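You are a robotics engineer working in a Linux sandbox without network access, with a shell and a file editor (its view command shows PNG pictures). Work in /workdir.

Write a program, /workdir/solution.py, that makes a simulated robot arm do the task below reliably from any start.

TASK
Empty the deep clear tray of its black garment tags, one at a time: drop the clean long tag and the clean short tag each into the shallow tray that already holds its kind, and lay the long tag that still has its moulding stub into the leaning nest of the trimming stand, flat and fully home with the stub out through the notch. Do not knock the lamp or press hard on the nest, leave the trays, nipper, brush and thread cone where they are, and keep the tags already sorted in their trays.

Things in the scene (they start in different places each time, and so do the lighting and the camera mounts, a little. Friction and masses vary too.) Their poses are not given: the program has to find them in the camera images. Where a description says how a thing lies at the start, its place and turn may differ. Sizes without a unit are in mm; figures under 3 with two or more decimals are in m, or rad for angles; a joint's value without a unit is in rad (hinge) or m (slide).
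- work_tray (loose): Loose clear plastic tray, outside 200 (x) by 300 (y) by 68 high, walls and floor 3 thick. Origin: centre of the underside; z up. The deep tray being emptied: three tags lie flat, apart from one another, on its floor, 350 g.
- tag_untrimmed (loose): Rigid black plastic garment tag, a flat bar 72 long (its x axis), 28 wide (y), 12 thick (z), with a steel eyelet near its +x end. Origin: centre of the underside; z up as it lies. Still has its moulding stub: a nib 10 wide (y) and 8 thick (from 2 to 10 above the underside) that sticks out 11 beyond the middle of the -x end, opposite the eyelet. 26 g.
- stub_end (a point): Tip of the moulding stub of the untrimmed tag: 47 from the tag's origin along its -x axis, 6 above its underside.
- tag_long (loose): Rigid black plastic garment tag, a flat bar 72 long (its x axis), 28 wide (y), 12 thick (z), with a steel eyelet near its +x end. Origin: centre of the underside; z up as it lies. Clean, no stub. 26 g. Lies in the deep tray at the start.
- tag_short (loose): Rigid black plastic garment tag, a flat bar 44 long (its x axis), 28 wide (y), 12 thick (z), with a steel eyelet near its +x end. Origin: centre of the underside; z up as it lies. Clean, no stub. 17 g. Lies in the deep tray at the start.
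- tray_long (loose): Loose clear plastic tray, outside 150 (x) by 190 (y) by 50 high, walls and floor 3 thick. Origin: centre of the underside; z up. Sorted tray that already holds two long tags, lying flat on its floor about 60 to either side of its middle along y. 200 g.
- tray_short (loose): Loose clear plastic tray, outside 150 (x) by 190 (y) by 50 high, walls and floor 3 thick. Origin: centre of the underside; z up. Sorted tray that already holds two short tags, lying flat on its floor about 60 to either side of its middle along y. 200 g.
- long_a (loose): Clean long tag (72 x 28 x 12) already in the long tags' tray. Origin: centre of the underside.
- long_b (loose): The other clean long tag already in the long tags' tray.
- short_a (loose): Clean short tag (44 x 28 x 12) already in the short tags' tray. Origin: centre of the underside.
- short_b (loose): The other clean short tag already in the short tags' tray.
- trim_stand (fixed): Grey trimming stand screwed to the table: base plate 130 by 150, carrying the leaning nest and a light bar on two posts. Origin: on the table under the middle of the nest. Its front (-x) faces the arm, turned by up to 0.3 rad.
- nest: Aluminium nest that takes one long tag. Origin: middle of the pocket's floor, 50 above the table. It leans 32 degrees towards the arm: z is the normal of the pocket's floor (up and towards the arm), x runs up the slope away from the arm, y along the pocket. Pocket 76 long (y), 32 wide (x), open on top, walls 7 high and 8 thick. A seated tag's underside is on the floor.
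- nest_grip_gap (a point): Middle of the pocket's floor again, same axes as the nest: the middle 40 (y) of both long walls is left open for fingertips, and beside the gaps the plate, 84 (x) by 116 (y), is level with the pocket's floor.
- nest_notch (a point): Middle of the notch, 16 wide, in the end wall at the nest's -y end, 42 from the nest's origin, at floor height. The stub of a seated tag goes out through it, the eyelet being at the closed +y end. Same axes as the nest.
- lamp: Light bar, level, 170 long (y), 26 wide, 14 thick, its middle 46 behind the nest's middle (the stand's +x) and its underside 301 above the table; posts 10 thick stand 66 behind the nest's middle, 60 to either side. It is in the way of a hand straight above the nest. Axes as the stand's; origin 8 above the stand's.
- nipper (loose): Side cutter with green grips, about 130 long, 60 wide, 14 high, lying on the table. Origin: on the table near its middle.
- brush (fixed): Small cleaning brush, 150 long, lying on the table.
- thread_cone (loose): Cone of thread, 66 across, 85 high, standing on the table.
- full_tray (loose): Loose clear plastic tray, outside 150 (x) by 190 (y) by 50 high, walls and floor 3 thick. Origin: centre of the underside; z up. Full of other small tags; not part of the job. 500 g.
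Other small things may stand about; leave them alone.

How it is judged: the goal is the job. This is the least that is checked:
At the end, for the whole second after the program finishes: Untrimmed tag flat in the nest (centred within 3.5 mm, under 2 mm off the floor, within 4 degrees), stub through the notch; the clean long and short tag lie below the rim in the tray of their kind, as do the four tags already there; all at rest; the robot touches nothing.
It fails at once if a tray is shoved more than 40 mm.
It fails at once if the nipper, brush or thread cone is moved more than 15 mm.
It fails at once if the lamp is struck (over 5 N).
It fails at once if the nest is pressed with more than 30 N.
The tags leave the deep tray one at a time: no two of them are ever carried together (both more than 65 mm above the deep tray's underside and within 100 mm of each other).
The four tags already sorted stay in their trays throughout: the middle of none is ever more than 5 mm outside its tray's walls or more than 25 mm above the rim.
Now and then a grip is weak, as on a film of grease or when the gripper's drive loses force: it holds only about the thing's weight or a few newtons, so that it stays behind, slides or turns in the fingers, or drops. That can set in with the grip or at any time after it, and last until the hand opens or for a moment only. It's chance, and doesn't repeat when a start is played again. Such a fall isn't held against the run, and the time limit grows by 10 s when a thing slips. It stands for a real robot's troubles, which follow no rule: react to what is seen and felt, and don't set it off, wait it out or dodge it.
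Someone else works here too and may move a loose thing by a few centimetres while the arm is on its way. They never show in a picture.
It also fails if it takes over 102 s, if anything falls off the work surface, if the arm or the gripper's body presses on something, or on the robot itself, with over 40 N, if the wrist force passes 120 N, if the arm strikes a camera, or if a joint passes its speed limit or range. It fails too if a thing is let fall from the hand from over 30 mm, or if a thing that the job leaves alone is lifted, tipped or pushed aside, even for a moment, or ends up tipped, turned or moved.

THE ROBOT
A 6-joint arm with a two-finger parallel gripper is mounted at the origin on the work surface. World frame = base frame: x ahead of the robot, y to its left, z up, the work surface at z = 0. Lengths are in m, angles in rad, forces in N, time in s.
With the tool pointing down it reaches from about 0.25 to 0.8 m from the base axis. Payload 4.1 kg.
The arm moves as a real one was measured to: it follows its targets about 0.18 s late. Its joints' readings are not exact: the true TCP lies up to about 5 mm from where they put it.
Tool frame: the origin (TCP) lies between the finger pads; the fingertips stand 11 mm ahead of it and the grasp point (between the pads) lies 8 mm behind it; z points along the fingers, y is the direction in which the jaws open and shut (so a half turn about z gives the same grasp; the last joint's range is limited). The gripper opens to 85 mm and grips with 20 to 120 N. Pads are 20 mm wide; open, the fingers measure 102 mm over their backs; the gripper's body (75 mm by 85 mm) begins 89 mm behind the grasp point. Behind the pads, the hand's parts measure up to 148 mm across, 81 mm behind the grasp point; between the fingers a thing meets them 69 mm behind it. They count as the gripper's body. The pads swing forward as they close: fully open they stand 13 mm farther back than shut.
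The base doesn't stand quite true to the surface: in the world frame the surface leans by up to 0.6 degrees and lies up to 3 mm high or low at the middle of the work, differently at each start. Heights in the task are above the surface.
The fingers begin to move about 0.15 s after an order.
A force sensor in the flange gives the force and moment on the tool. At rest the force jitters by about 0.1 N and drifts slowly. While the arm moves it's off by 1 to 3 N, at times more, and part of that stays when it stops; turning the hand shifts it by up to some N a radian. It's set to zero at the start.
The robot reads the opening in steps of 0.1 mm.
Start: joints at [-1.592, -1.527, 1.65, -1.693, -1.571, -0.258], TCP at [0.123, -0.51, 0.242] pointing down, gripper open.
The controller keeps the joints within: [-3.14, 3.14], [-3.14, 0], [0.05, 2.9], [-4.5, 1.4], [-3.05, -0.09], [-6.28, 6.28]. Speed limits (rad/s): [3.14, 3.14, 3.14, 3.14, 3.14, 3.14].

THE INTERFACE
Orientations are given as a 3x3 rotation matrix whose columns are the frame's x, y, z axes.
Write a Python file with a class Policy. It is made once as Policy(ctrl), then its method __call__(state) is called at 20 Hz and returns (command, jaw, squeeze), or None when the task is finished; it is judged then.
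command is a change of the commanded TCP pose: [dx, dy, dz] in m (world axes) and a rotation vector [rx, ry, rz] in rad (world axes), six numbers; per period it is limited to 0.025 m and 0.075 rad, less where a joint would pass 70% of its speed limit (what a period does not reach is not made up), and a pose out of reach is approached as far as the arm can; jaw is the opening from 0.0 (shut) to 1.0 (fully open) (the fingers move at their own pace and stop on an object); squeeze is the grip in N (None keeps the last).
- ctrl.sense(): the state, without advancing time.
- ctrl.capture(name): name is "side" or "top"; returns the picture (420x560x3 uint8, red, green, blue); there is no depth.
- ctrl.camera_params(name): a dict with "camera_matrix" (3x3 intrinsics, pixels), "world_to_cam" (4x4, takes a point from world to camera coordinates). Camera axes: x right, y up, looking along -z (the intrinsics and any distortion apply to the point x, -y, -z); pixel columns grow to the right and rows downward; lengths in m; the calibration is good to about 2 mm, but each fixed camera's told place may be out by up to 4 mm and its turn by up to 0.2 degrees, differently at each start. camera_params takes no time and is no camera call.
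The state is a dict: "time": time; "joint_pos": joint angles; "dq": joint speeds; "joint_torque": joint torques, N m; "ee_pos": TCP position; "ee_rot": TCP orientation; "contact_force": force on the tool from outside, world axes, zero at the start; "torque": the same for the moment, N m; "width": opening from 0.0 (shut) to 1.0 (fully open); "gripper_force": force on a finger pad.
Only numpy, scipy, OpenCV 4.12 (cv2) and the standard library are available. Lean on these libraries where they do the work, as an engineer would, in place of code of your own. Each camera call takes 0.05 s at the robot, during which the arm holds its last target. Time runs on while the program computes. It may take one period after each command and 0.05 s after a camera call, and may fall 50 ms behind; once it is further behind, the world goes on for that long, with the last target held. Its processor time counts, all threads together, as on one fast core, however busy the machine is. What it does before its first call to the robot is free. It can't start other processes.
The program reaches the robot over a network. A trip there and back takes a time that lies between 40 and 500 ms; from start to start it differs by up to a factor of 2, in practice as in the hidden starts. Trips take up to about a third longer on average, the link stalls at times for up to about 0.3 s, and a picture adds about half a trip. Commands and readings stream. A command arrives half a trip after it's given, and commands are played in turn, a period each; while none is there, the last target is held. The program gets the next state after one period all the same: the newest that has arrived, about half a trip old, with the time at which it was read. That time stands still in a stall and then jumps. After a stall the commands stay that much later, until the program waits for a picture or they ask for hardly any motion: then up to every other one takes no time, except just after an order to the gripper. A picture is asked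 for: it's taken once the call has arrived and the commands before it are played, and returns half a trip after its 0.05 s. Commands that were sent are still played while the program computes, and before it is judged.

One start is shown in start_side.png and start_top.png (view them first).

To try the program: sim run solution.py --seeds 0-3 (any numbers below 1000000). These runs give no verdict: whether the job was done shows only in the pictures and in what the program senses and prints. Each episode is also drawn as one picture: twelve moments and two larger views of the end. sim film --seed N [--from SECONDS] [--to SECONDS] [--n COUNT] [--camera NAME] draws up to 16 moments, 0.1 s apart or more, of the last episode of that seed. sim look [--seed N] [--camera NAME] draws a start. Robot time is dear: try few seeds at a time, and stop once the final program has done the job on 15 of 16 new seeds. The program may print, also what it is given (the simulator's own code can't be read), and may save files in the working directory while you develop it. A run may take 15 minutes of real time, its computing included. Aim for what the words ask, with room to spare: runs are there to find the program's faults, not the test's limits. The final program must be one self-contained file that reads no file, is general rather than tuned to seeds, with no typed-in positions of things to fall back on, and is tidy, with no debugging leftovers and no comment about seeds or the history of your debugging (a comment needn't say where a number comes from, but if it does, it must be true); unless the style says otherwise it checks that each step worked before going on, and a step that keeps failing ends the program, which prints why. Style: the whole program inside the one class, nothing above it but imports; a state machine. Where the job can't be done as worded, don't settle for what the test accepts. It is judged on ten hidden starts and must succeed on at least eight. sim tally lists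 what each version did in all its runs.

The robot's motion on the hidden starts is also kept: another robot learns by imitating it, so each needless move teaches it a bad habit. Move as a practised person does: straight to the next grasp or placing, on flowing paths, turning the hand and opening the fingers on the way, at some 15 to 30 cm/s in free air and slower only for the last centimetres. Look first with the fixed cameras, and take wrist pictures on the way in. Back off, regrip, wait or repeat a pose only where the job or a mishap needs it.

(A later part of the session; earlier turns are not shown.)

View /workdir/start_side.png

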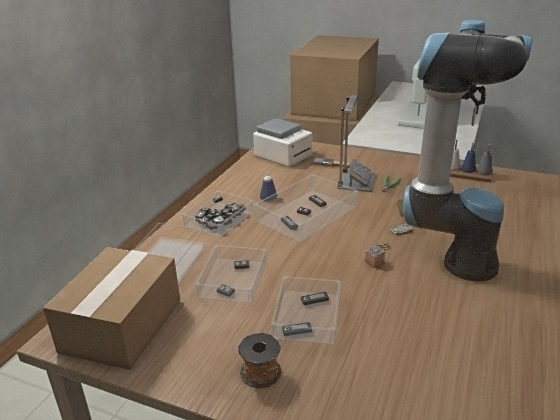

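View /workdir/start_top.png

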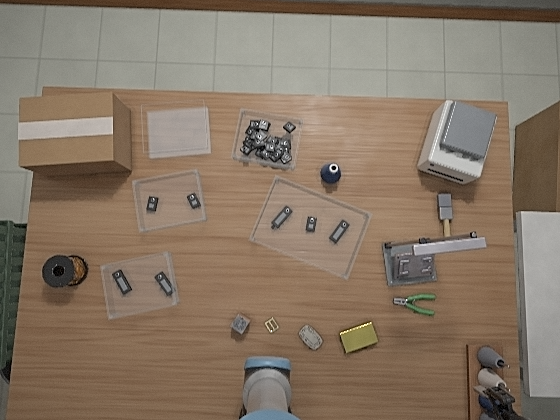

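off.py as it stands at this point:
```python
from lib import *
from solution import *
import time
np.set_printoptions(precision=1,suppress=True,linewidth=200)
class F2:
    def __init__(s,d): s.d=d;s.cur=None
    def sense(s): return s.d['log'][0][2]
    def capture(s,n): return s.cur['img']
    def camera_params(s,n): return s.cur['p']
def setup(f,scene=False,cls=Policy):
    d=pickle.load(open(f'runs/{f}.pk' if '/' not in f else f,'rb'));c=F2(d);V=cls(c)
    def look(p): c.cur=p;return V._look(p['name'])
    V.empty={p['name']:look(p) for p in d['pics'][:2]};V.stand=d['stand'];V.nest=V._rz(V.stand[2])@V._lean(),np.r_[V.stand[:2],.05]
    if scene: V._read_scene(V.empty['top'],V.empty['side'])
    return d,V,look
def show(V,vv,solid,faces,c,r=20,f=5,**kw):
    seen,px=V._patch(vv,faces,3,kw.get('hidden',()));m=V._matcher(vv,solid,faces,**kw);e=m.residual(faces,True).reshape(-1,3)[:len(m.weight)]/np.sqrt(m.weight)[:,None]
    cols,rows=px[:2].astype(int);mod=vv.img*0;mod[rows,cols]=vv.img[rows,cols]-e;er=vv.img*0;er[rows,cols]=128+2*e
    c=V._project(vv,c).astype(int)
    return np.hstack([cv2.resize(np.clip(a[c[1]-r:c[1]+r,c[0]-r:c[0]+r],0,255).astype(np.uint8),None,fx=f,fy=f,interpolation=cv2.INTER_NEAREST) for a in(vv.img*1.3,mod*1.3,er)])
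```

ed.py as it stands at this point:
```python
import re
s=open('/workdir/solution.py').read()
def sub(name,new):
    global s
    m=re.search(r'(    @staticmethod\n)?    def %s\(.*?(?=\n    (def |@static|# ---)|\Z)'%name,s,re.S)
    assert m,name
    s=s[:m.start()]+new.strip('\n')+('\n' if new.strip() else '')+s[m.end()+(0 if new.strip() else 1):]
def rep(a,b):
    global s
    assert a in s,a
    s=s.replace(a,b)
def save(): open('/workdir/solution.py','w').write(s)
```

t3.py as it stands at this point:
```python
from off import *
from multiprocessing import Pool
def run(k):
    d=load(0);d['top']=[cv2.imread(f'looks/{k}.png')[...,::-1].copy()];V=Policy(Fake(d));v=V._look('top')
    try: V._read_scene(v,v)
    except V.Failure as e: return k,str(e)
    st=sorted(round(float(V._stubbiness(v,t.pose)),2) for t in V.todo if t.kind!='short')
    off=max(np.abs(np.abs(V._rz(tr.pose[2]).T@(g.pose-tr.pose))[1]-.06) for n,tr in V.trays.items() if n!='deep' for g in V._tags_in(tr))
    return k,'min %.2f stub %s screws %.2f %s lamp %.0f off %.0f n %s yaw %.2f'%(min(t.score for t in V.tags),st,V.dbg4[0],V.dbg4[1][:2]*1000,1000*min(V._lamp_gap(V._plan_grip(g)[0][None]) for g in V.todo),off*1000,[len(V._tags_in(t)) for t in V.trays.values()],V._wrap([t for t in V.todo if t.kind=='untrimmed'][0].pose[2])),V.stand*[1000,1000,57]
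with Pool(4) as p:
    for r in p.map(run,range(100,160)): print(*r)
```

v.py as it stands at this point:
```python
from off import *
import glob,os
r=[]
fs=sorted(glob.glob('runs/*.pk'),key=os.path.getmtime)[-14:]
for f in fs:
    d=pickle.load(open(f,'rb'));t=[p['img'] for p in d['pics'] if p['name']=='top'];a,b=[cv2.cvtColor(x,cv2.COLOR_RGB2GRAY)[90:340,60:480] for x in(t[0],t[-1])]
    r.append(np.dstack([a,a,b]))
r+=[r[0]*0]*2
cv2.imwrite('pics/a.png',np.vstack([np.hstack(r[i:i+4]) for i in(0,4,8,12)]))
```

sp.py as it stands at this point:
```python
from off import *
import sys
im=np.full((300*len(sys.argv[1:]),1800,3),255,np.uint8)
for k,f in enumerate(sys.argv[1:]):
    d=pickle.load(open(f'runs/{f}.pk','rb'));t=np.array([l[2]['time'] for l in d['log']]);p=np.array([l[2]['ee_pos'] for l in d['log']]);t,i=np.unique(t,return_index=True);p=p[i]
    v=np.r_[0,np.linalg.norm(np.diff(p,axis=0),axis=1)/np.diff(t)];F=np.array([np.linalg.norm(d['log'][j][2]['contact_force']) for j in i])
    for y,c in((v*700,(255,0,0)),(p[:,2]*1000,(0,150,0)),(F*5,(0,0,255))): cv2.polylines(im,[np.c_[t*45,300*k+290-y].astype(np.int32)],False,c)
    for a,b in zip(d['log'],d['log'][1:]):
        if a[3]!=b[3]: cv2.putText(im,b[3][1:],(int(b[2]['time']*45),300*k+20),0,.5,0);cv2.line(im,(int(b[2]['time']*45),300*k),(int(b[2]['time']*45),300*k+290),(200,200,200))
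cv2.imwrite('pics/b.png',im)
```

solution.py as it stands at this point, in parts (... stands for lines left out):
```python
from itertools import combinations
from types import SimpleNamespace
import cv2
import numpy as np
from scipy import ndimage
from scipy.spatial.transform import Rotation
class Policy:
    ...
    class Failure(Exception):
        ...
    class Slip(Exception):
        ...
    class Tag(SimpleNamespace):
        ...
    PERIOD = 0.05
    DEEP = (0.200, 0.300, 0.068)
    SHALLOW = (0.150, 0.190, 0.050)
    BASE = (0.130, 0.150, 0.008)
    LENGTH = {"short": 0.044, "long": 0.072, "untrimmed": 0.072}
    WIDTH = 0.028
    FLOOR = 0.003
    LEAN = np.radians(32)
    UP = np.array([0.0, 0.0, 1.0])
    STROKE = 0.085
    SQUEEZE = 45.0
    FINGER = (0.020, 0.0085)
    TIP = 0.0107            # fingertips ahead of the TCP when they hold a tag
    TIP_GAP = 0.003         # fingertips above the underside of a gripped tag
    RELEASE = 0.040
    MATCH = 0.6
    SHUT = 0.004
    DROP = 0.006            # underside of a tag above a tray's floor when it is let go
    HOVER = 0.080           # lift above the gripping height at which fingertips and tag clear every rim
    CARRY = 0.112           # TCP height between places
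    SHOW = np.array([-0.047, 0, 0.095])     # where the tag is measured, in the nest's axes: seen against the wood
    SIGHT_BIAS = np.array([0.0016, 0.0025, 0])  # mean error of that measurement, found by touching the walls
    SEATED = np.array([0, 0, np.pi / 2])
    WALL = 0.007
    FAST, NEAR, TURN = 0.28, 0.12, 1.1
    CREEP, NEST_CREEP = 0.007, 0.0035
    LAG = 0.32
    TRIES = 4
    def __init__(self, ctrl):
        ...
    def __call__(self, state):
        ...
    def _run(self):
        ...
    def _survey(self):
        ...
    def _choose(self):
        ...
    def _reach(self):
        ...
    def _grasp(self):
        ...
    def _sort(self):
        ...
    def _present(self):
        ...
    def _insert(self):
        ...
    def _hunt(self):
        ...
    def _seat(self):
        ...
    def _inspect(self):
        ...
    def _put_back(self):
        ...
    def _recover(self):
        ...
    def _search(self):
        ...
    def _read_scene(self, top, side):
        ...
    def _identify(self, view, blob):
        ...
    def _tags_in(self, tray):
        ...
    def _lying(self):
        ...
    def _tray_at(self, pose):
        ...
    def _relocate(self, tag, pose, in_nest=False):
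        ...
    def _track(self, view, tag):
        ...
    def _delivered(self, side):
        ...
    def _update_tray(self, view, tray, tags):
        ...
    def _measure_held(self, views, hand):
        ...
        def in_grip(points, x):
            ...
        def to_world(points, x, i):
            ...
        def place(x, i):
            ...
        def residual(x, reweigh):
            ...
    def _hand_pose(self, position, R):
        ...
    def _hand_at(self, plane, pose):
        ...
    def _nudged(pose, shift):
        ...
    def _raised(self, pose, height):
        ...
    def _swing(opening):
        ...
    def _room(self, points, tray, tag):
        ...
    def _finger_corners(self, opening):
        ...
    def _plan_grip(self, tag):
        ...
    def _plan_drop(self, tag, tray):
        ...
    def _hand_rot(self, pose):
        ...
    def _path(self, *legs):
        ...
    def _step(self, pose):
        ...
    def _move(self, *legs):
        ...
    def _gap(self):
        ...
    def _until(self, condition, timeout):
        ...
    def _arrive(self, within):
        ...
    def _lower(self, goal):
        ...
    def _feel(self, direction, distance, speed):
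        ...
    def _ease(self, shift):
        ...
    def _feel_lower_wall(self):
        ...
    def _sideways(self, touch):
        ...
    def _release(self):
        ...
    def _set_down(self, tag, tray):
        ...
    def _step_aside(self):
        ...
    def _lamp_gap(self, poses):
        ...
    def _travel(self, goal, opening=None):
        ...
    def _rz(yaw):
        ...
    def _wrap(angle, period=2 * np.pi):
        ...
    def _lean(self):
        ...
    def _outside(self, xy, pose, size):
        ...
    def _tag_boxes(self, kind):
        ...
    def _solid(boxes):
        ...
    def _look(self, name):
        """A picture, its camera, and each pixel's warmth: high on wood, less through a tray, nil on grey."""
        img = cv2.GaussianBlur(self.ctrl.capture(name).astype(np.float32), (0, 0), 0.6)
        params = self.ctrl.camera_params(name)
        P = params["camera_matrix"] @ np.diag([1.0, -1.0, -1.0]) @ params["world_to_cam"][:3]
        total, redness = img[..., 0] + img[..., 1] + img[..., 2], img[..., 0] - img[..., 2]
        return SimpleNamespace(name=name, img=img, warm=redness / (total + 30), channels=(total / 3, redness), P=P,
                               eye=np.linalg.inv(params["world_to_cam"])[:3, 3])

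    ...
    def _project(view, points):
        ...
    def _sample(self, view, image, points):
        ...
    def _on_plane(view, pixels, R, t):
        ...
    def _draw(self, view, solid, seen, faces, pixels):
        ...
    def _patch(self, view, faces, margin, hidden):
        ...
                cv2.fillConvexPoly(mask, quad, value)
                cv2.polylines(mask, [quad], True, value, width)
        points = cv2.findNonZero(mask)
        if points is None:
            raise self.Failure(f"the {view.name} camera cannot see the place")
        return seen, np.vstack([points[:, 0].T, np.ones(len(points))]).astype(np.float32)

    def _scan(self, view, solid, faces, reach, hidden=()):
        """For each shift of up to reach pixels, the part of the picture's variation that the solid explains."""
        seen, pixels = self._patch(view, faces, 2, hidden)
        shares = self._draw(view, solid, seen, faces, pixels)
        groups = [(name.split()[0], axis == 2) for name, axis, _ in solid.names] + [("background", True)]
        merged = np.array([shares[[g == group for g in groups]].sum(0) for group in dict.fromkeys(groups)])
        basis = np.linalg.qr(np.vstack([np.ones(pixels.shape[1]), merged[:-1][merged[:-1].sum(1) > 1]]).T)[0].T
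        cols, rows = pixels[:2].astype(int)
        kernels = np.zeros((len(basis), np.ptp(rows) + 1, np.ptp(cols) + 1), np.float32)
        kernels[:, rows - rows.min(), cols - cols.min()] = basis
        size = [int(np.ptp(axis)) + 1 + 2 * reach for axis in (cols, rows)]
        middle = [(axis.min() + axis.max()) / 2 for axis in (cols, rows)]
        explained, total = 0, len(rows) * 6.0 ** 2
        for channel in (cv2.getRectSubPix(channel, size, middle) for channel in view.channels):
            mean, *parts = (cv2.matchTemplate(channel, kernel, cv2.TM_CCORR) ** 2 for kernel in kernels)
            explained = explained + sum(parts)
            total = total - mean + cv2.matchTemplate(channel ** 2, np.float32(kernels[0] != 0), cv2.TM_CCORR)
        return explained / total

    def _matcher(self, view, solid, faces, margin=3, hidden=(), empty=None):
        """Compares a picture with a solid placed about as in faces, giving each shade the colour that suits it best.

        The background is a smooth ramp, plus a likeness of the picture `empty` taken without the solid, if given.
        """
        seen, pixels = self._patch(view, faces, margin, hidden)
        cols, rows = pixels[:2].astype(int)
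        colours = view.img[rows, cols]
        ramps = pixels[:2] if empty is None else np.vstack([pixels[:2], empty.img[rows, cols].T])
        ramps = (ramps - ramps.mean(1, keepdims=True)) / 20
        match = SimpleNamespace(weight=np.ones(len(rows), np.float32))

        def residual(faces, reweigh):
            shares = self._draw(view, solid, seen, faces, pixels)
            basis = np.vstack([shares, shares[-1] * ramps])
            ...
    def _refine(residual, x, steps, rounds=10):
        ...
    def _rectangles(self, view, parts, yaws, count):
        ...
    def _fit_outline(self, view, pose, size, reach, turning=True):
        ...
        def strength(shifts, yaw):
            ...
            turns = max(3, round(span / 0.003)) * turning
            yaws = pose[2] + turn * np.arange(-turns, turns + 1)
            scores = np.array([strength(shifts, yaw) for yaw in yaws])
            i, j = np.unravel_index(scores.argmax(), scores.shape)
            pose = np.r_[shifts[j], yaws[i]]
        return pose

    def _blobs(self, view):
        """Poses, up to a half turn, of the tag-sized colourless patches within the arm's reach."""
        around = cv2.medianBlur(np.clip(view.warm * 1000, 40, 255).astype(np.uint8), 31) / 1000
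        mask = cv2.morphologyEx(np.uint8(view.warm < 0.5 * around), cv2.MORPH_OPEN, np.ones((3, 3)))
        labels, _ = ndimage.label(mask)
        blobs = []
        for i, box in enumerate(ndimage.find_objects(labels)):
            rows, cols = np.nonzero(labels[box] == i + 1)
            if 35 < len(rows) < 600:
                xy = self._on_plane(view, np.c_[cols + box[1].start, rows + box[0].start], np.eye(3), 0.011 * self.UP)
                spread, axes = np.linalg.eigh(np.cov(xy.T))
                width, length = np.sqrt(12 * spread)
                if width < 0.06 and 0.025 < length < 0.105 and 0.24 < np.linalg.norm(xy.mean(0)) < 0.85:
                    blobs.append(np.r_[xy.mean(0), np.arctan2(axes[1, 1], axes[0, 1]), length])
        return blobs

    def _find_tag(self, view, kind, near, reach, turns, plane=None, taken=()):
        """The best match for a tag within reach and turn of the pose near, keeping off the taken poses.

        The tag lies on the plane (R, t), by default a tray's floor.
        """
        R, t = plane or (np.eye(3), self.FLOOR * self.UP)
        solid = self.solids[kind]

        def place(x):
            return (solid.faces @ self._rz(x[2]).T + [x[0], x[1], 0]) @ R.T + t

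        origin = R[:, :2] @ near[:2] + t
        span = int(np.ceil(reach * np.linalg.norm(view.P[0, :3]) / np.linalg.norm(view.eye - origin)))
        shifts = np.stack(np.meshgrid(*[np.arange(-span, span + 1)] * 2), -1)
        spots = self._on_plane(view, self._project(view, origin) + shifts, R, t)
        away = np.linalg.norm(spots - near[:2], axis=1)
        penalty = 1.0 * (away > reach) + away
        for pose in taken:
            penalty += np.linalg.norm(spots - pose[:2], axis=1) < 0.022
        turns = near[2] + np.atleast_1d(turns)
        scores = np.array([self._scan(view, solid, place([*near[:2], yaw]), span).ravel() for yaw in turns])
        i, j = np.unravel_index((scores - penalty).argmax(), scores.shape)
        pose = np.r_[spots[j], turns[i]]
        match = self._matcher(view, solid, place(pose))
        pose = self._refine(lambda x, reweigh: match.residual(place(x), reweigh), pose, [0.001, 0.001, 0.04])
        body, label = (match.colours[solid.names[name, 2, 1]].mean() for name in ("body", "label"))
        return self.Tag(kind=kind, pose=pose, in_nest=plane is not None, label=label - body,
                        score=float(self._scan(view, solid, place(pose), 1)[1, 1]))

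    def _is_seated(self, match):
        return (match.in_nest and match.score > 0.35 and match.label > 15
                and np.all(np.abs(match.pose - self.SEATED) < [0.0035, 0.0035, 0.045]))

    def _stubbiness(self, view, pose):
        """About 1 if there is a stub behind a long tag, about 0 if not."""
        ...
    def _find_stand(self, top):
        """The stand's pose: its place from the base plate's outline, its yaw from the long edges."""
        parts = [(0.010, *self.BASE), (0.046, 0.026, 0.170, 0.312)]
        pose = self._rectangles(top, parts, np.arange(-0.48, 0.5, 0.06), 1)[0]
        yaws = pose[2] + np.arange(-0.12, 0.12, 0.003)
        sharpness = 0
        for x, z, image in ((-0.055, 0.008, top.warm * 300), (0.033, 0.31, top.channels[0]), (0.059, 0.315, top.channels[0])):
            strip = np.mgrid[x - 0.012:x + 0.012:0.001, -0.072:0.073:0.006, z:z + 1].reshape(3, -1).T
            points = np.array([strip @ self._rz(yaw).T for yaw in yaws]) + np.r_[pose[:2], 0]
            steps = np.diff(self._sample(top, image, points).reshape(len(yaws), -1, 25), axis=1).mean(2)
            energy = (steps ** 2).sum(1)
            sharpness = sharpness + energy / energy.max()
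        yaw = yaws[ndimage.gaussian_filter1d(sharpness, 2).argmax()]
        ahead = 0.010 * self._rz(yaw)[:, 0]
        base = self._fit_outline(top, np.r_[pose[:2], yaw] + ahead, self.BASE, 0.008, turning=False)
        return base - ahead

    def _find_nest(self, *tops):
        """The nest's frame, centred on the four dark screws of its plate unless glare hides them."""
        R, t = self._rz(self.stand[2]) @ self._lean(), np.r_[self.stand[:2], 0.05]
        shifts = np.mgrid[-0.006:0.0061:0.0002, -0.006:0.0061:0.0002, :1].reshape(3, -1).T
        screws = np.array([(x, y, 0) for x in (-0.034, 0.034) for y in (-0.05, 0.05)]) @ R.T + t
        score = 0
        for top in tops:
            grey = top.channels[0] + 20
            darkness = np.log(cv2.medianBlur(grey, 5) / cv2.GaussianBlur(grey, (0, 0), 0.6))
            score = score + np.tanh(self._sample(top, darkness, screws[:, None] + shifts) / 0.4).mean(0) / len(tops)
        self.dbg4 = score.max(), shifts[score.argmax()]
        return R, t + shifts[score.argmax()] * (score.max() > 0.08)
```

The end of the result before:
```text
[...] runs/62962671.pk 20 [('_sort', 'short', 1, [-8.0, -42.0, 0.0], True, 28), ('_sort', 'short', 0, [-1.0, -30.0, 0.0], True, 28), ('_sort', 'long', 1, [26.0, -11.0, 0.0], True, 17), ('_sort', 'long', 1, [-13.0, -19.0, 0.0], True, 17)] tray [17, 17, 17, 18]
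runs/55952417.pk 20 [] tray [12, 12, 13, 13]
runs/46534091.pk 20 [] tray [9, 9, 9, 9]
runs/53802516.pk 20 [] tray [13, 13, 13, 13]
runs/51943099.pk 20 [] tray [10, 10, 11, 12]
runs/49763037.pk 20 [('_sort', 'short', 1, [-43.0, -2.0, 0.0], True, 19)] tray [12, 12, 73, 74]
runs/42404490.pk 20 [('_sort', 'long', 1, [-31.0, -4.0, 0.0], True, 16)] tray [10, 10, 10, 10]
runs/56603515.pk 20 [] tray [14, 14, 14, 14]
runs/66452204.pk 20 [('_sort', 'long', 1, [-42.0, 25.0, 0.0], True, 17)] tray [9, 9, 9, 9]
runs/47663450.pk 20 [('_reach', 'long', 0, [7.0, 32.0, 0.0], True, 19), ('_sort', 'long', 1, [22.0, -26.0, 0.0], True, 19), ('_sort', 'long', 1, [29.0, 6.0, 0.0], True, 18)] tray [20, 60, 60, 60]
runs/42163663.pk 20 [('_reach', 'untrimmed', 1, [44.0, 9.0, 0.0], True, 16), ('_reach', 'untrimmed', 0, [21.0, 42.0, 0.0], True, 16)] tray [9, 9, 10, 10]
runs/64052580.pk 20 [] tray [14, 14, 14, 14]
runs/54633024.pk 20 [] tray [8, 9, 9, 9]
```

```bash
cd /workdir; cat > v.py <<'E'
from off import *
r=[];r2=[]
for k in (113,124,136,149):
    d=load(0);d['top']=[cv2.imread(f'looks/{k}.png')[...,::-1].copy()];V=Policy(Fake(d));v=V._look('top');im=cv2.resize(d['top'][0],None,fx=2.5,fy=2.5,interpolation=cv2.INTER_CUBIC)
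    for b in V._blobs(v):
        g=V._identify(v,b);c=tuple((V._project(v,np.r_[b[:2],.01])*2.5).astype(int));cv2.putText(im,'%s%.2f %.0f'%(g.kind[0],g.score,b[3]*1000),c,0,.5,(255,0,0))
    around=cv2.medianBlur(np.clip(v.warm*1000,40,255).astype(np.uint8),31)/1000
    r.append(np.hstack([im[350:850,200:1100],cv2.cvtColor(cv2.resize(np.clip(v.warm/around*200,0,255).astype(np.uint8),None,fx=2.5,fy=2.5),cv2.COLOR_GRAY2RGB)[350:850,200:1100]]))
cv2.imwrite('pics/a.png',np.vstack(r)[...,::-1])
for f in ('62962671','47663450','42163663'):
    d,V,look=setup(f,True);s=V.empty['side'];row=[]
    for t in V.tags:
        p=t.seen['side'];fa=V.solids[t.kind].faces@V._rz(p[2]).T+[p[0],p[1],.003];print(f,t.kind,(p-t.pose)*[1000,1000,57],round(t.usual_score['side'],2))
        row.append(np.vstack(np.split(show(V,s,V.solids[t.kind],fa,np.r_[p[:2],.01],20,5),3,1)[:2]))
    r2.append(np.hstack(row))
cv2.imwrite('pics/b.png',np.vstack(r2)[...,::-1])
E
python3 v.py
```

View /workdir/pics/a.png

View /workdir/pics/b.png

```text
62962671 untrimmed [2.6 6.4 1.6] 0.91
62962671 long [1.5 6.7 1. ] 0.83
62962671 short [1.8 6.1 1.4] 0.93
62962671 long [-0.4  6.7  0.8] 0.83
62962671 long [-4.4 21.6 -0.4] 0.72
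62962671 short [ 0.8  3.  -1. ] 0.79
62962671 short [1.3 3.4 0.7] 0.87
47663450 long [ 3.8  1.  -0.7] 0.89
47663450 short [ 2.9  2.  -0.1] 0.84
47663450 untrimmed [ 4.   0.6 -0.8] 0.85
47663450 long [ 0.5  5.  -0.2] 0.73
47663450 long [-3.8 21.4 -0.3] 0.79
47663450 short [-0.3  4.7 -0.2] 0.75
47663450 short [ 0.7  3.4 -1.3] 0.87
42163663 short [ 4.4  9.  -2.6] 0.62
42163663 untrimmed [6.7 7.  0.2] 0.7
42163663 long [ 5.7  7.5 -0.6] 0.73
42163663 long [ 5.9  8.7 -0.7] 0.84
42163663 long [5.7 9.5 0.7] 0.78
42163663 short [ 5.7  8.2 -0.7] 0.85
42163663 short [ 5.8  8.4 -2.9] 0.76
```

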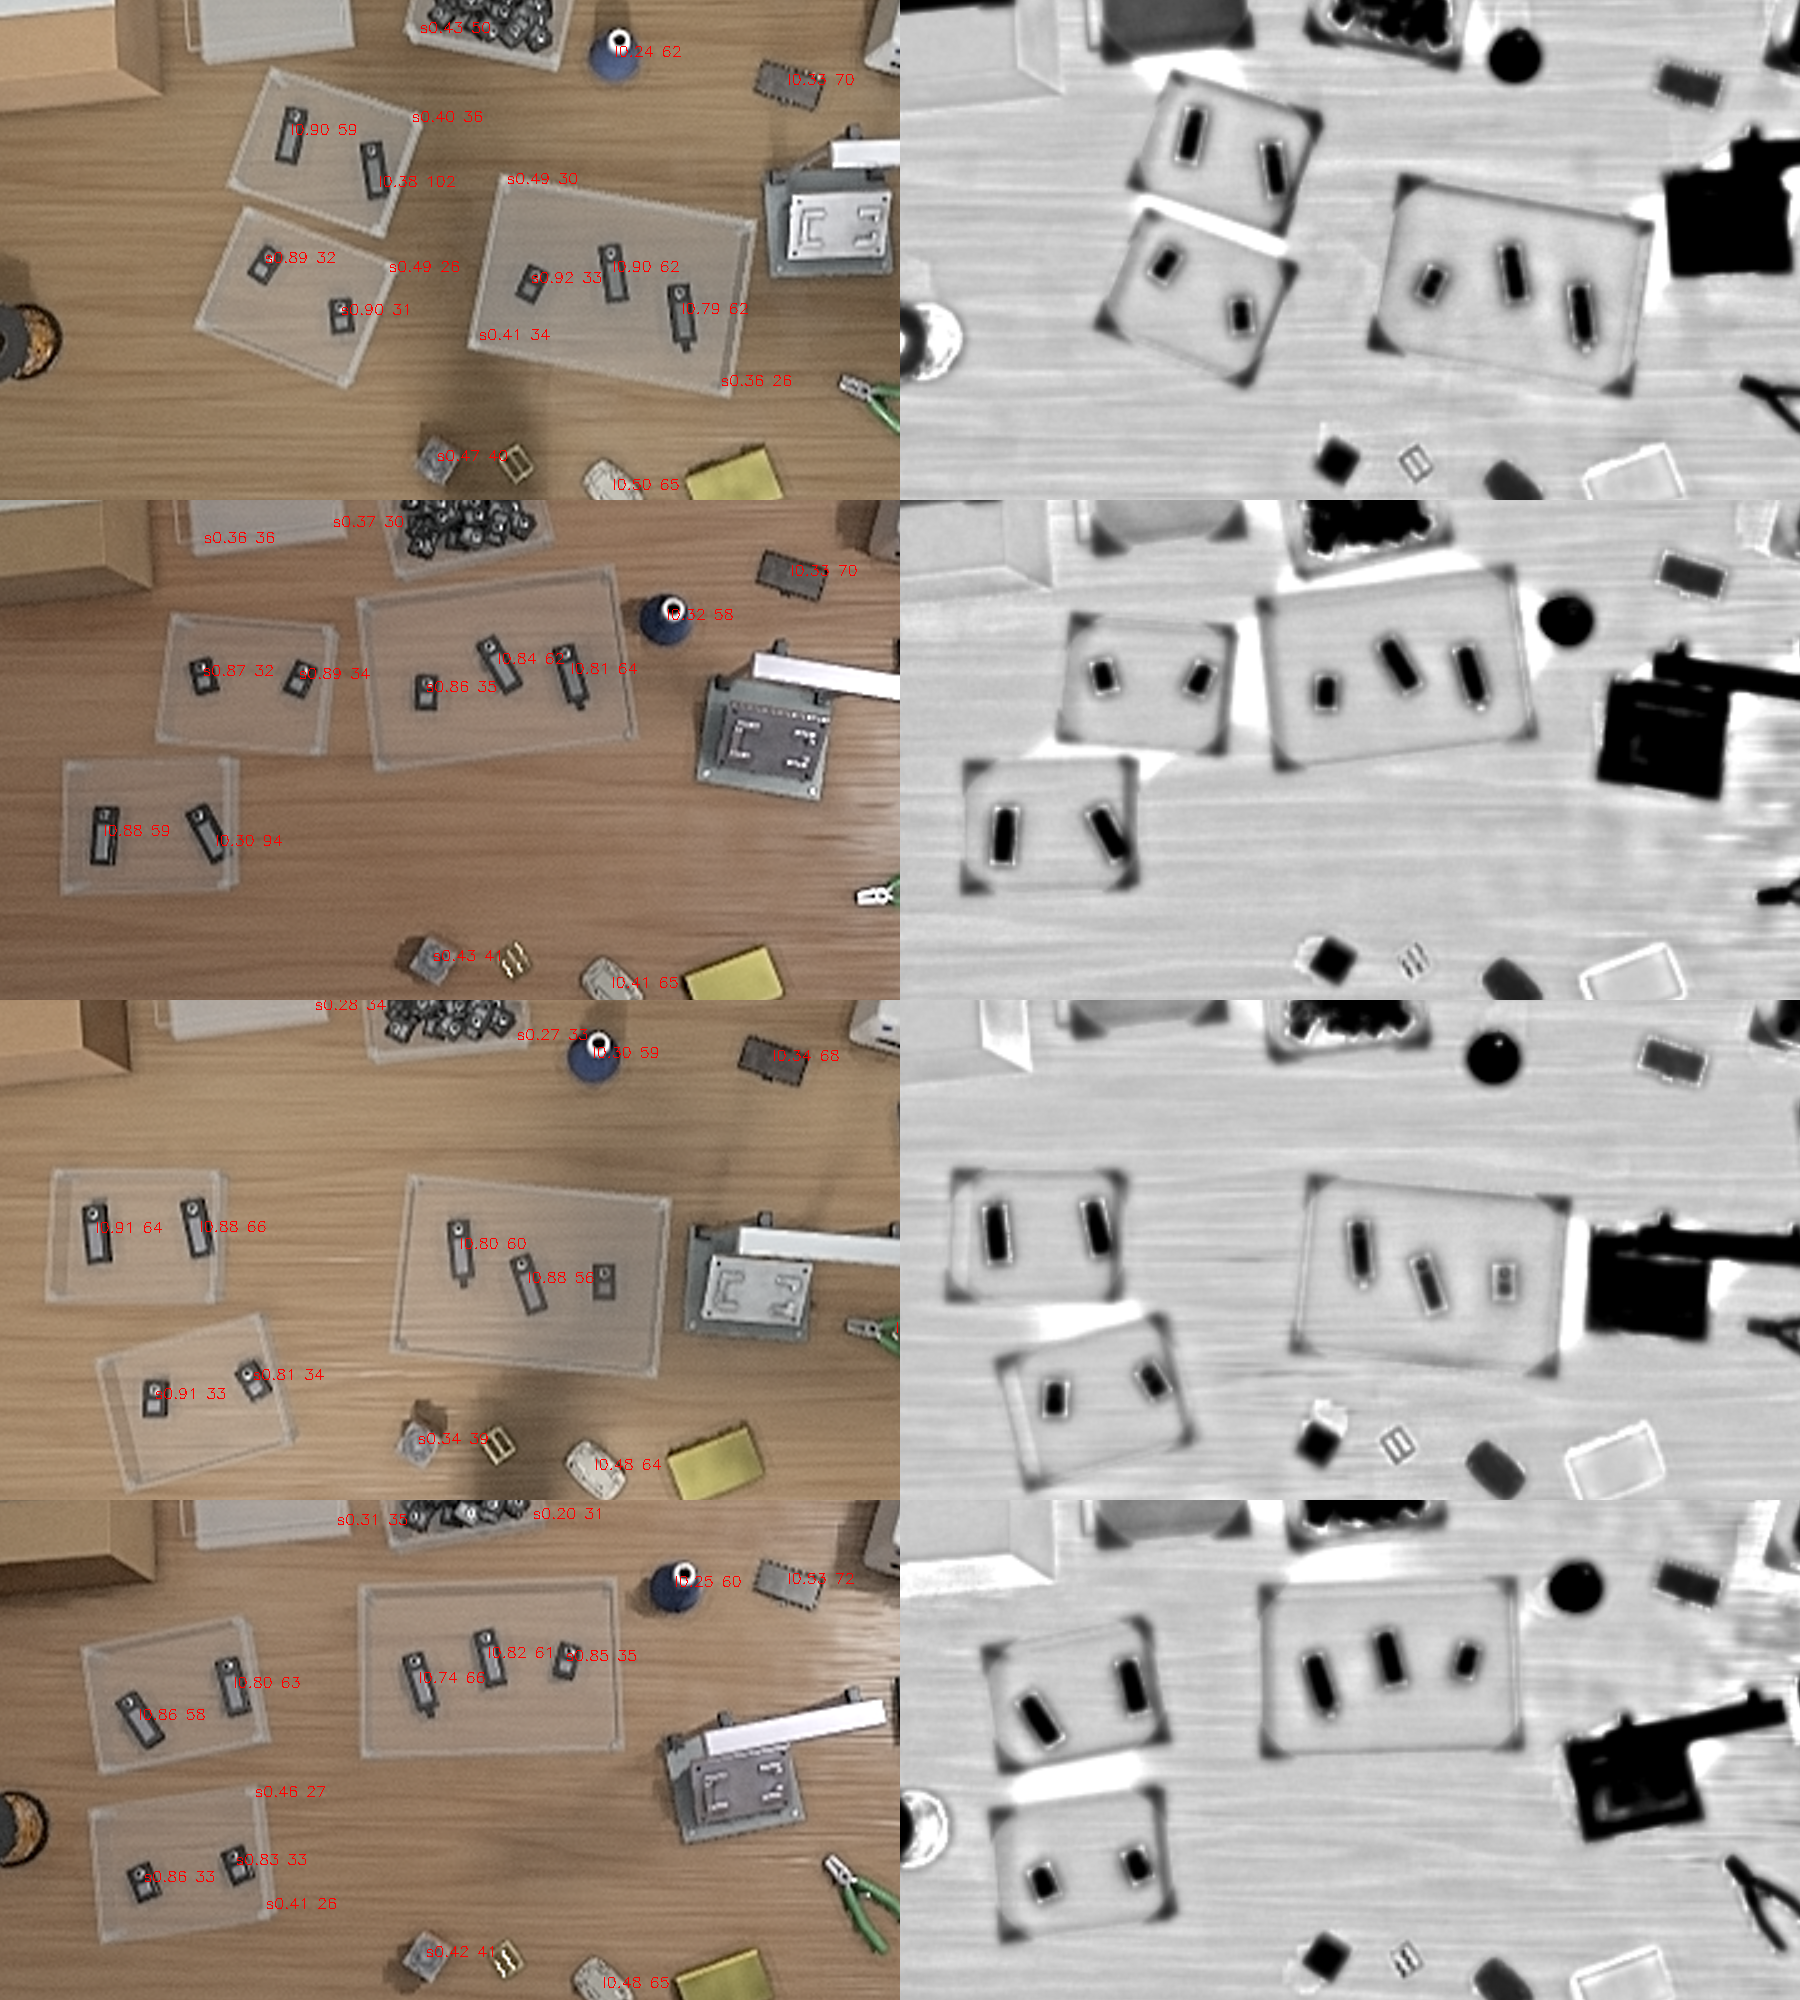

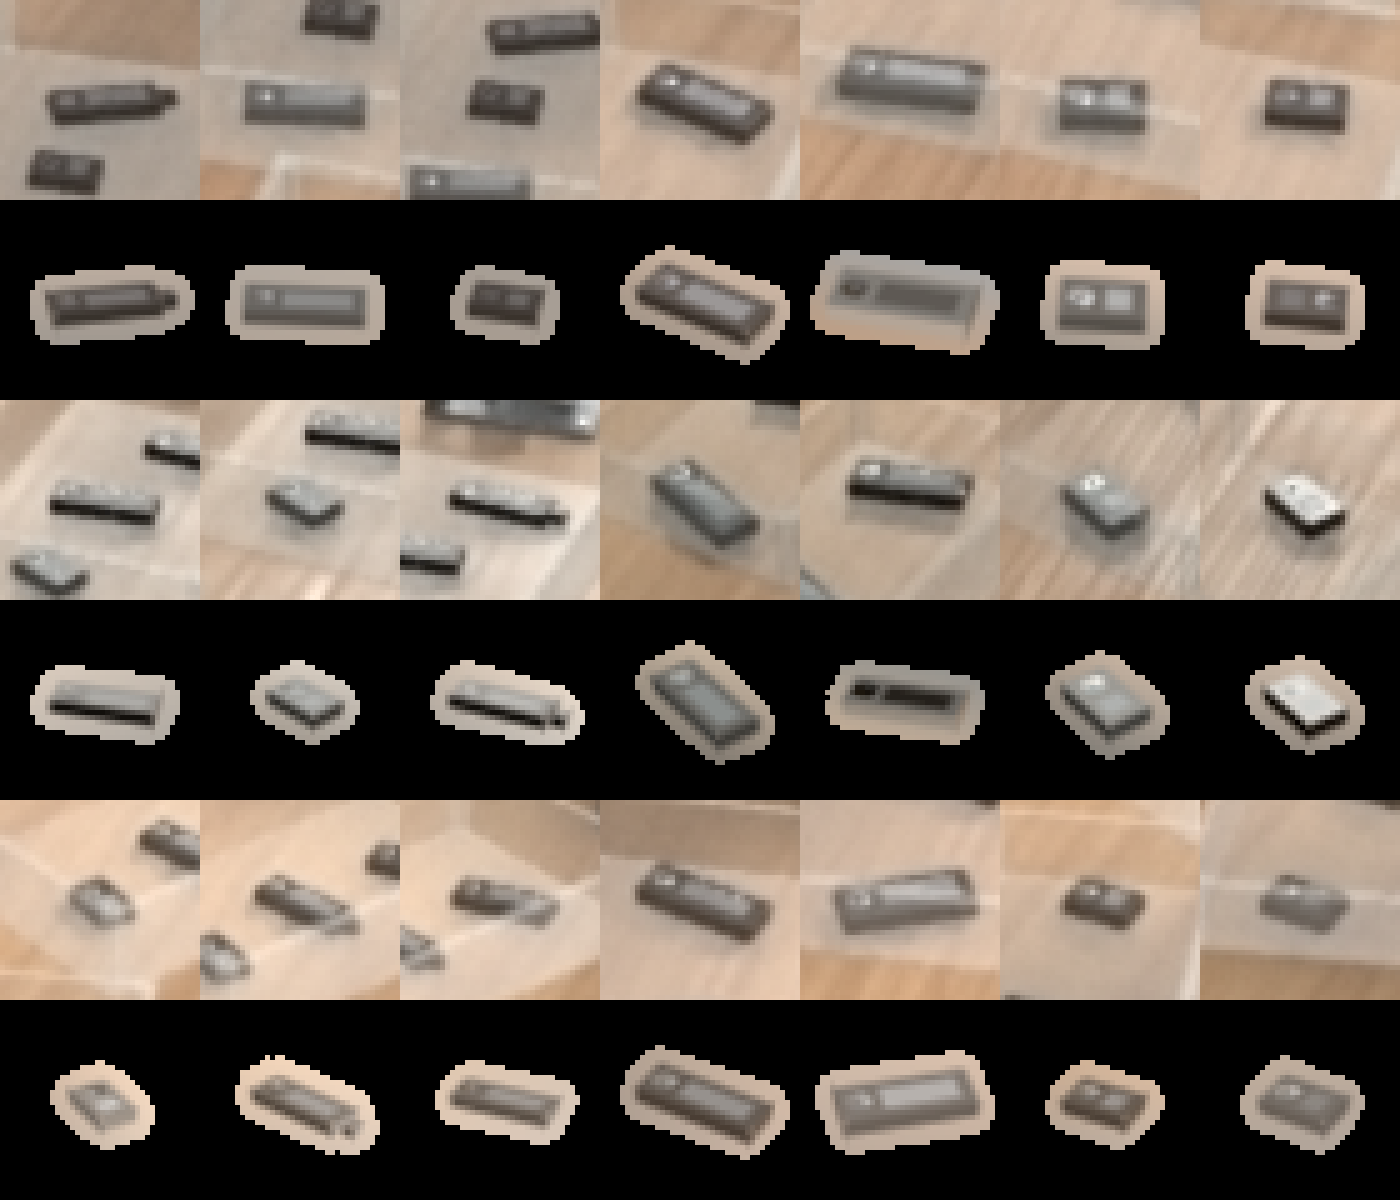

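```bash
cd /workdir; python3 - <<'E'
from ed import *
sub('_scan','''
    def _scan(self, view, solid, faces, reach, hidden=()):
        """For each shift of up to reach pixels, the part of the picture's variation that the solid explains.

        Colours are free, except that the score is halved where a tag's label would be darker than its body.
        """
        seen, pixels = self._patch(view, faces, 2, hidden)
        shares = self._draw(view, solid, seen, faces, pixels)
        groups = {}
        for (material, axis, _), shade in solid.names.items():
            key = material.split()[0], axis == 2
            groups[key] = groups.get(key, 0) + shares[shade]
        groups = {key: share for key, share in groups.items() if share.sum() > 1}
        basis, mixing = np.linalg.qr(np.array([np.ones(pixels.shape[1]), *groups.values()]).T)
        cols, rows = pixels[:2].astype(int)
        kernels = np.zeros((basis.shape[1], np.ptp(rows) + 1, np.ptp(cols) + 1), np.float32)
        kernels[:, rows - rows.min(), cols - cols.min()] = basis.T
        size = [int(np.ptp(axis)) + 1 + 2 * reach for axis in (cols, rows)]
        middle = [(axis.min() + axis.max()) / 2 for axis in (cols, rows)]
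        explained, total = 0, len(rows) * 6.0 ** 2
        for channel in (view.redness, view.grey):
            window = cv2.getRectSubPix(channel, size, middle)
            parts = np.array([cv2.matchTemplate(window, kernel, cv2.TM_CCORR) for kernel in kernels])
            explained = explained + (parts[1:] ** 2).sum(0)
            total = total - parts[0] ** 2 + cv2.matchTemplate(window ** 2, np.float32(kernels[0] != 0), cv2.TM_CCORR)
        grey = dict(zip(groups, np.tensordot(np.linalg.pinv(mixing), parts, 1)[1:]))
        label = grey.get(("label", True), np.inf) - grey.get(("body", True), 0)
        return explained / total * np.where(label < -25, 0.5, 1.0)
''')
rep("channels=(total / 3, redness), P=P,\n                               eye","grey=total / 3, redness=redness,\n                               P=P, eye")
s=__import__('ed');s.s=s.s.replace('top.channels[0]','top.grey')
sub('_blobs','''
    def _blobs(self, view):
        """(x, y, yaw up to a half turn, length) of the tag-sized dark or grey patches within the arm's reach."""
        redness = cv2.GaussianBlur(view.redness, (0, 0), 0.8)
        around = cv2.morphologyEx(redness, cv2.MORPH_CLOSE, cv2.getStructuringElement(cv2.MORPH_ELLIPSE, (19, 19)))
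        blobs = []
        for level in (0.35, 0.55):
            mask = np.uint8((redness < level * around) & (around > 6))
            labels, _ = ndimage.label(cv2.morphologyEx(mask, cv2.MORPH_OPEN, np.ones((3, 3))))
            for i, box in enumerate(ndimage.find_objects(labels)):
                rows, cols = np.nonzero(labels[box] == i + 1)
                if not 35 < len(rows) < 600:
                    continue
                xy = self._on_plane(view, np.c_[cols + box[1].start, rows + box[0].start], np.eye(3), 0.011 * self.UP)
                spread, axes = np.linalg.eigh(np.cov(xy.T))
                (width, length), middle = np.sqrt(12 * spread), xy.mean(0)
                if (width < 0.05 and 0.025 < length < 0.1 and 0.24 < np.linalg.norm(middle) < 0.85 and middle[0] > 0.1
                        and all(np.linalg.norm(middle - blob[:2]) > 0.02 for blob in blobs)):
                    blobs.append(np.r_[middle, np.arctan2(axes[1, 1], axes[0, 1]), length])
        return blobs
''')
a=s.s.index("        i, j = np.unravel_index((scores - penalty)");b=s.s.index("    def _is_seated")
s.s=s.s[:a]+'''        scores -= penalty
        matches = []
        for _ in range(3):
            i, j = np.unravel_index(scores.argmax(), scores.shape)
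            if matches and scores[i, j] < matches[0].score - 0.25:
                break
            scores[:, np.linalg.norm(spots - spots[j], axis=1) < 0.008] = -1
            pose = np.r_[spots[j], turns[i]]
            fit = self._matcher(view, solid, place(pose))
            pose = self._refine(lambda x, reweigh: fit.residual(place(x), reweigh), pose, [0.001, 0.001, 0.04])
            body, label = (fit.colours[solid.names[name, 2, 1]].mean() for name in ("body", "label"))
            matches.append(self.Tag(kind=kind, pose=pose, in_nest=plane is not None, label=label - body,
                                    score=float(self._scan(view, solid, place(pose), 1)[1, 1])))
            if matches[0].score < 0.55 and reach < 0.02:
                break
        return max(matches, key=lambda match: match.score)

'''+s.s[b:]
save()
E
cat > t5.py <<'E'
from off import *
from multiprocessing import Pool
def run(k):
    if k<100: d=load(k)
    else: d=load(0);d['top']=d['side']=[cv2.imread(f'looks/{k}.png')[...,::-1].copy()];d['side_p']=d['top_p']
    V=Policy(Fake(d));v=V._look('top');t=time.time()
    try: V._read_scene(v,V._look('side'))
    except V.Failure as e: return k,str(e)
    t=time.time()-t;bl=V._blobs(v);m=[min(bl,key=lambda b:np.linalg.norm(b[:2]-g.pose[:2])) for g in V.tags]
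    sh=np.array([(g.seen['side']-g.pose)[:2] for g in V.tags])
    return k,'n%d t%.1f min %.2f off %.0f short<%.0f long>%.0f side %.0f'%(len(bl),t,min(t.score for t in V.tags),1000*max(np.linalg.norm(b[:2]-g.pose[:2]) for b,g in zip(m,V.tags)),1000*max(b[3] for b,g in zip(m,V.tags) if g.kind=='short'),1000*min(b[3] for b,g in zip(m,V.tags) if g.kind!='short'),1000*abs(sh-np.median(sh,0)).max())
with Pool(4) as p:
    for r in p.map(run,list(range(16))+list(range(100,160))): print(*r)
E
export OMP_NUM_THREADS=1 OPENBLAS_NUM_THREADS=1; python3 t5.py | paste - -; python3 t4.py
```

```text
0 n14 t1.7 min 0.77 off 3 short<37 long>61 side 7	1 n14 t1.4 min 0.80 off 3 short<37 long>65 side 2
2 n15 t1.5 min 0.74 off 5 short<39 long>63 side 4	3 n10 t1.4 min 0.75 off 5 short<39 long>62 side 3
4 n13 t1.3 min 0.84 off 3 short<39 long>64 side 3	5 n14 t1.5 min 0.75 off 4 short<38 long>64 side 6
6 n16 t1.7 min 0.80 off 2 short<36 long>58 side 1	7 n17 t2.1 min 0.77 off 6 short<41 long>66 side 3
8 n12 t1.6 min 0.79 off 1 short<38 long>64 side 1	9 n15 t1.5 min 0.77 off 4 short<37 long>63 side 4
10 n14 t1.5 min 0.72 off 2 short<36 long>60 side 6	11 n17 t1.9 min 0.82 off 2 short<37 long>63 side 2
12 n15 t1.7 min 0.76 off 4 short<39 long>60 side 4	13 n18 t1.9 min 0.71 off 4 short<37 long>60 side 5
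14 n14 t1.4 min 0.76 off 6 short<40 long>66 side 2	15 n16 t1.9 min 0.77 off 3 short<32 long>54 side 8
100 n15 t1.8 min 0.75 off 3 short<30 long>55 side 0	101 n14 t1.2 min 0.77 off 3 short<38 long>62 side 0
102 n17 t1.8 min 0.79 off 2 short<34 long>56 side 0	103 n14 t1.4 min 0.80 off 3 short<39 long>64 side 0
104 n15 t1.4 min 0.82 off 3 short<37 long>62 side 0	105 n14 t1.6 min 0.73 off 4 short<41 long>66 side 0
106 n14 t1.8 min 0.72 off 3 short<37 long>62 side 3	107 n12 t1.1 min 0.79 off 1 short<38 long>64 side 0
108 n14 t1.3 min 0.74 off 3 short<40 long>65 side 0	109 n15 t1.5 min 0.81 off 1 short<38 long>63 side 0
110 n16 t1.7 min 0.78 off 3 short<37 long>62 side 0	111 n13 t1.2 min 0.77 off 2 short<38 long>64 side 0
112 n13 t1.4 min 0.73 off 4 short<40 long>63 side 0	113 n13 t1.2 min 0.79 off 4 short<36 long>60 side 0
114 n12 t1.2 min 0.74 off 6 short<43 long>64 side 0	115 n13 t1.4 min 0.77 off 9 short<40 long>53 side 0
116 n20 t2.0 min 0.76 off 3 short<37 long>60 side 0	117 n15 t1.5 min 0.74 off 4 short<38 long>62 side 0
118 n17 t1.6 min 0.76 off 4 short<36 long>60 side 0	119 n11 t1.1 min 0.82 off 7 short<39 long>63 side 0
120 n15 t1.4 min 0.81 off 3 short<36 long>60 side 0	121 n17 t1.8 min 0.80 off 3 short<35 long>59 side 0
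122 n17 t1.9 min 0.68 off 3 short<34 long>57 side 0	123 n15 t1.5 min 0.77 off 2 short<39 long>64 side 0
124 n15 t1.5 min 0.74 off 2 short<35 long>59 side 0	125 n19 t1.4 min 0.76 off 2 short<37 long>57 side 0
126 n16 t1.6 min 0.82 off 3 short<38 long>62 side 0	127 n15 t1.4 min 0.79 off 2 short<39 long>62 side 0
128 n12 t1.1 min 0.80 off 3 short<37 long>63 side 0	129 n19 t2.0 min 0.80 off 2 short<41 long>62 side 0
130 n16 t1.7 min 0.74 off 5 short<36 long>62 side 0	131 n16 t1.4 min 0.79 off 2 short<39 long>63 side 0
132 n13 t1.3 min 0.76 off 3 short<37 long>63 side 0	133 n19 t1.7 min 0.67 off 3 short<33 long>58 side 0
134 n15 t1.8 min 0.68 off 5 short<37 long>57 side 0	135 n15 t1.5 min 0.75 off 4 short<36 long>60 side 0
136 n17 t1.5 min 0.80 off 3 short<36 long>51 side 0	137 n17 t1.6 min 0.79 off 4 short<38 long>63 side 0
138 n19 t2.4 min 0.71 off 3 short<36 long>55 side 0	139 n13 t1.4 min 0.80 off 3 short<36 long>60 side 0
140 n13 t1.3 min 0.75 off 4 short<40 long>67 side 0	141 n15 t1.4 min 0.75 off 4 short<37 long>61 side 0
142 n20 t2.1 min 0.72 off 3 short<34 long>59 side 0	143 n18 t1.6 min 0.70 off 3 short<36 long>59 side 0
144 n17 t1.7 min 0.84 off 3 short<37 long>59 side 0	145 n13 t1.2 min 0.81 off 3 short<39 long>63 side 0
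146 n17 t1.8 min 0.78 off 3 short<35 long>62 side 0	147 n13 t1.3 min 0.79 off 2 short<40 long>62 side 0
148 n13 t1.4 min 0.75 off 4 short<40 long>64 side 0	149 n14 t1.1 min 0.74 off 3 short<38 long>62 side 0
150 n12 t1.2 min 0.83 off 3 short<39 long>65 side 0	151 n16 t1.7 min 0.71 off 2 short<38 long>59 side 1
152 n13 t1.3 min 0.77 off 4 short<40 long>63 side 0	153 n19 t1.9 min 0.80 off 2 short<35 long>58 side 0
154 n14 t1.4 min 0.77 off 3 short<36 long>62 side 0	155 n18 t1.8 min 0.77 off 4 short<38 long>64 side 0
156 n12 t1.2 min 0.70 off 3 short<36 long>60 side 0	157 n15 t1.4 min 0.73 off 4 short<37 long>63 side 0
158 n15 t1.7 min 0.71 off 2 short<35 long>58 side 0	159 n13 t1.3 min 0.74 off 4 short<38 long>62 side 0
runs/59522331.pk 20 [] tray [10, 11, 11, 11]
runs/62962671.pk 20 [] tray [9, 10, 10, 10]
runs/55952417.pk 20 [] tray [12, 12, 13, 13]
runs/46534091.pk 20 [] tray [10, 10, 10, 10]
runs/53802516.pk 20 [] tray [11, 12, 12, 12]
runs/51943099.pk 20 [] tray [10, 10, 11, 12]
runs/49763037.pk 20 [('_sort', 'short', 0, [-14.0, 20.0, 0.0], True, 16)] tray [12, 12, 73, 74]
runs/42404490.pk 20 [] tray [10, 10, 10, 10]
runs/56603515.pk 20 [] tray [14, 14, 15, 15]
runs/66452204.pk 20 [] tray [9, 9, 9, 9]
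runs/47663450.pk 20 [] tray [20, 60, 60, 60]
runs/42163663.pk 20 [] tray [9, 9, 10, 10]
runs/64052580.pk 20 [] tray [14, 14, 15, 15]
runs/54633024.pk 20 [] tray [9, 9, 9, 9]
```

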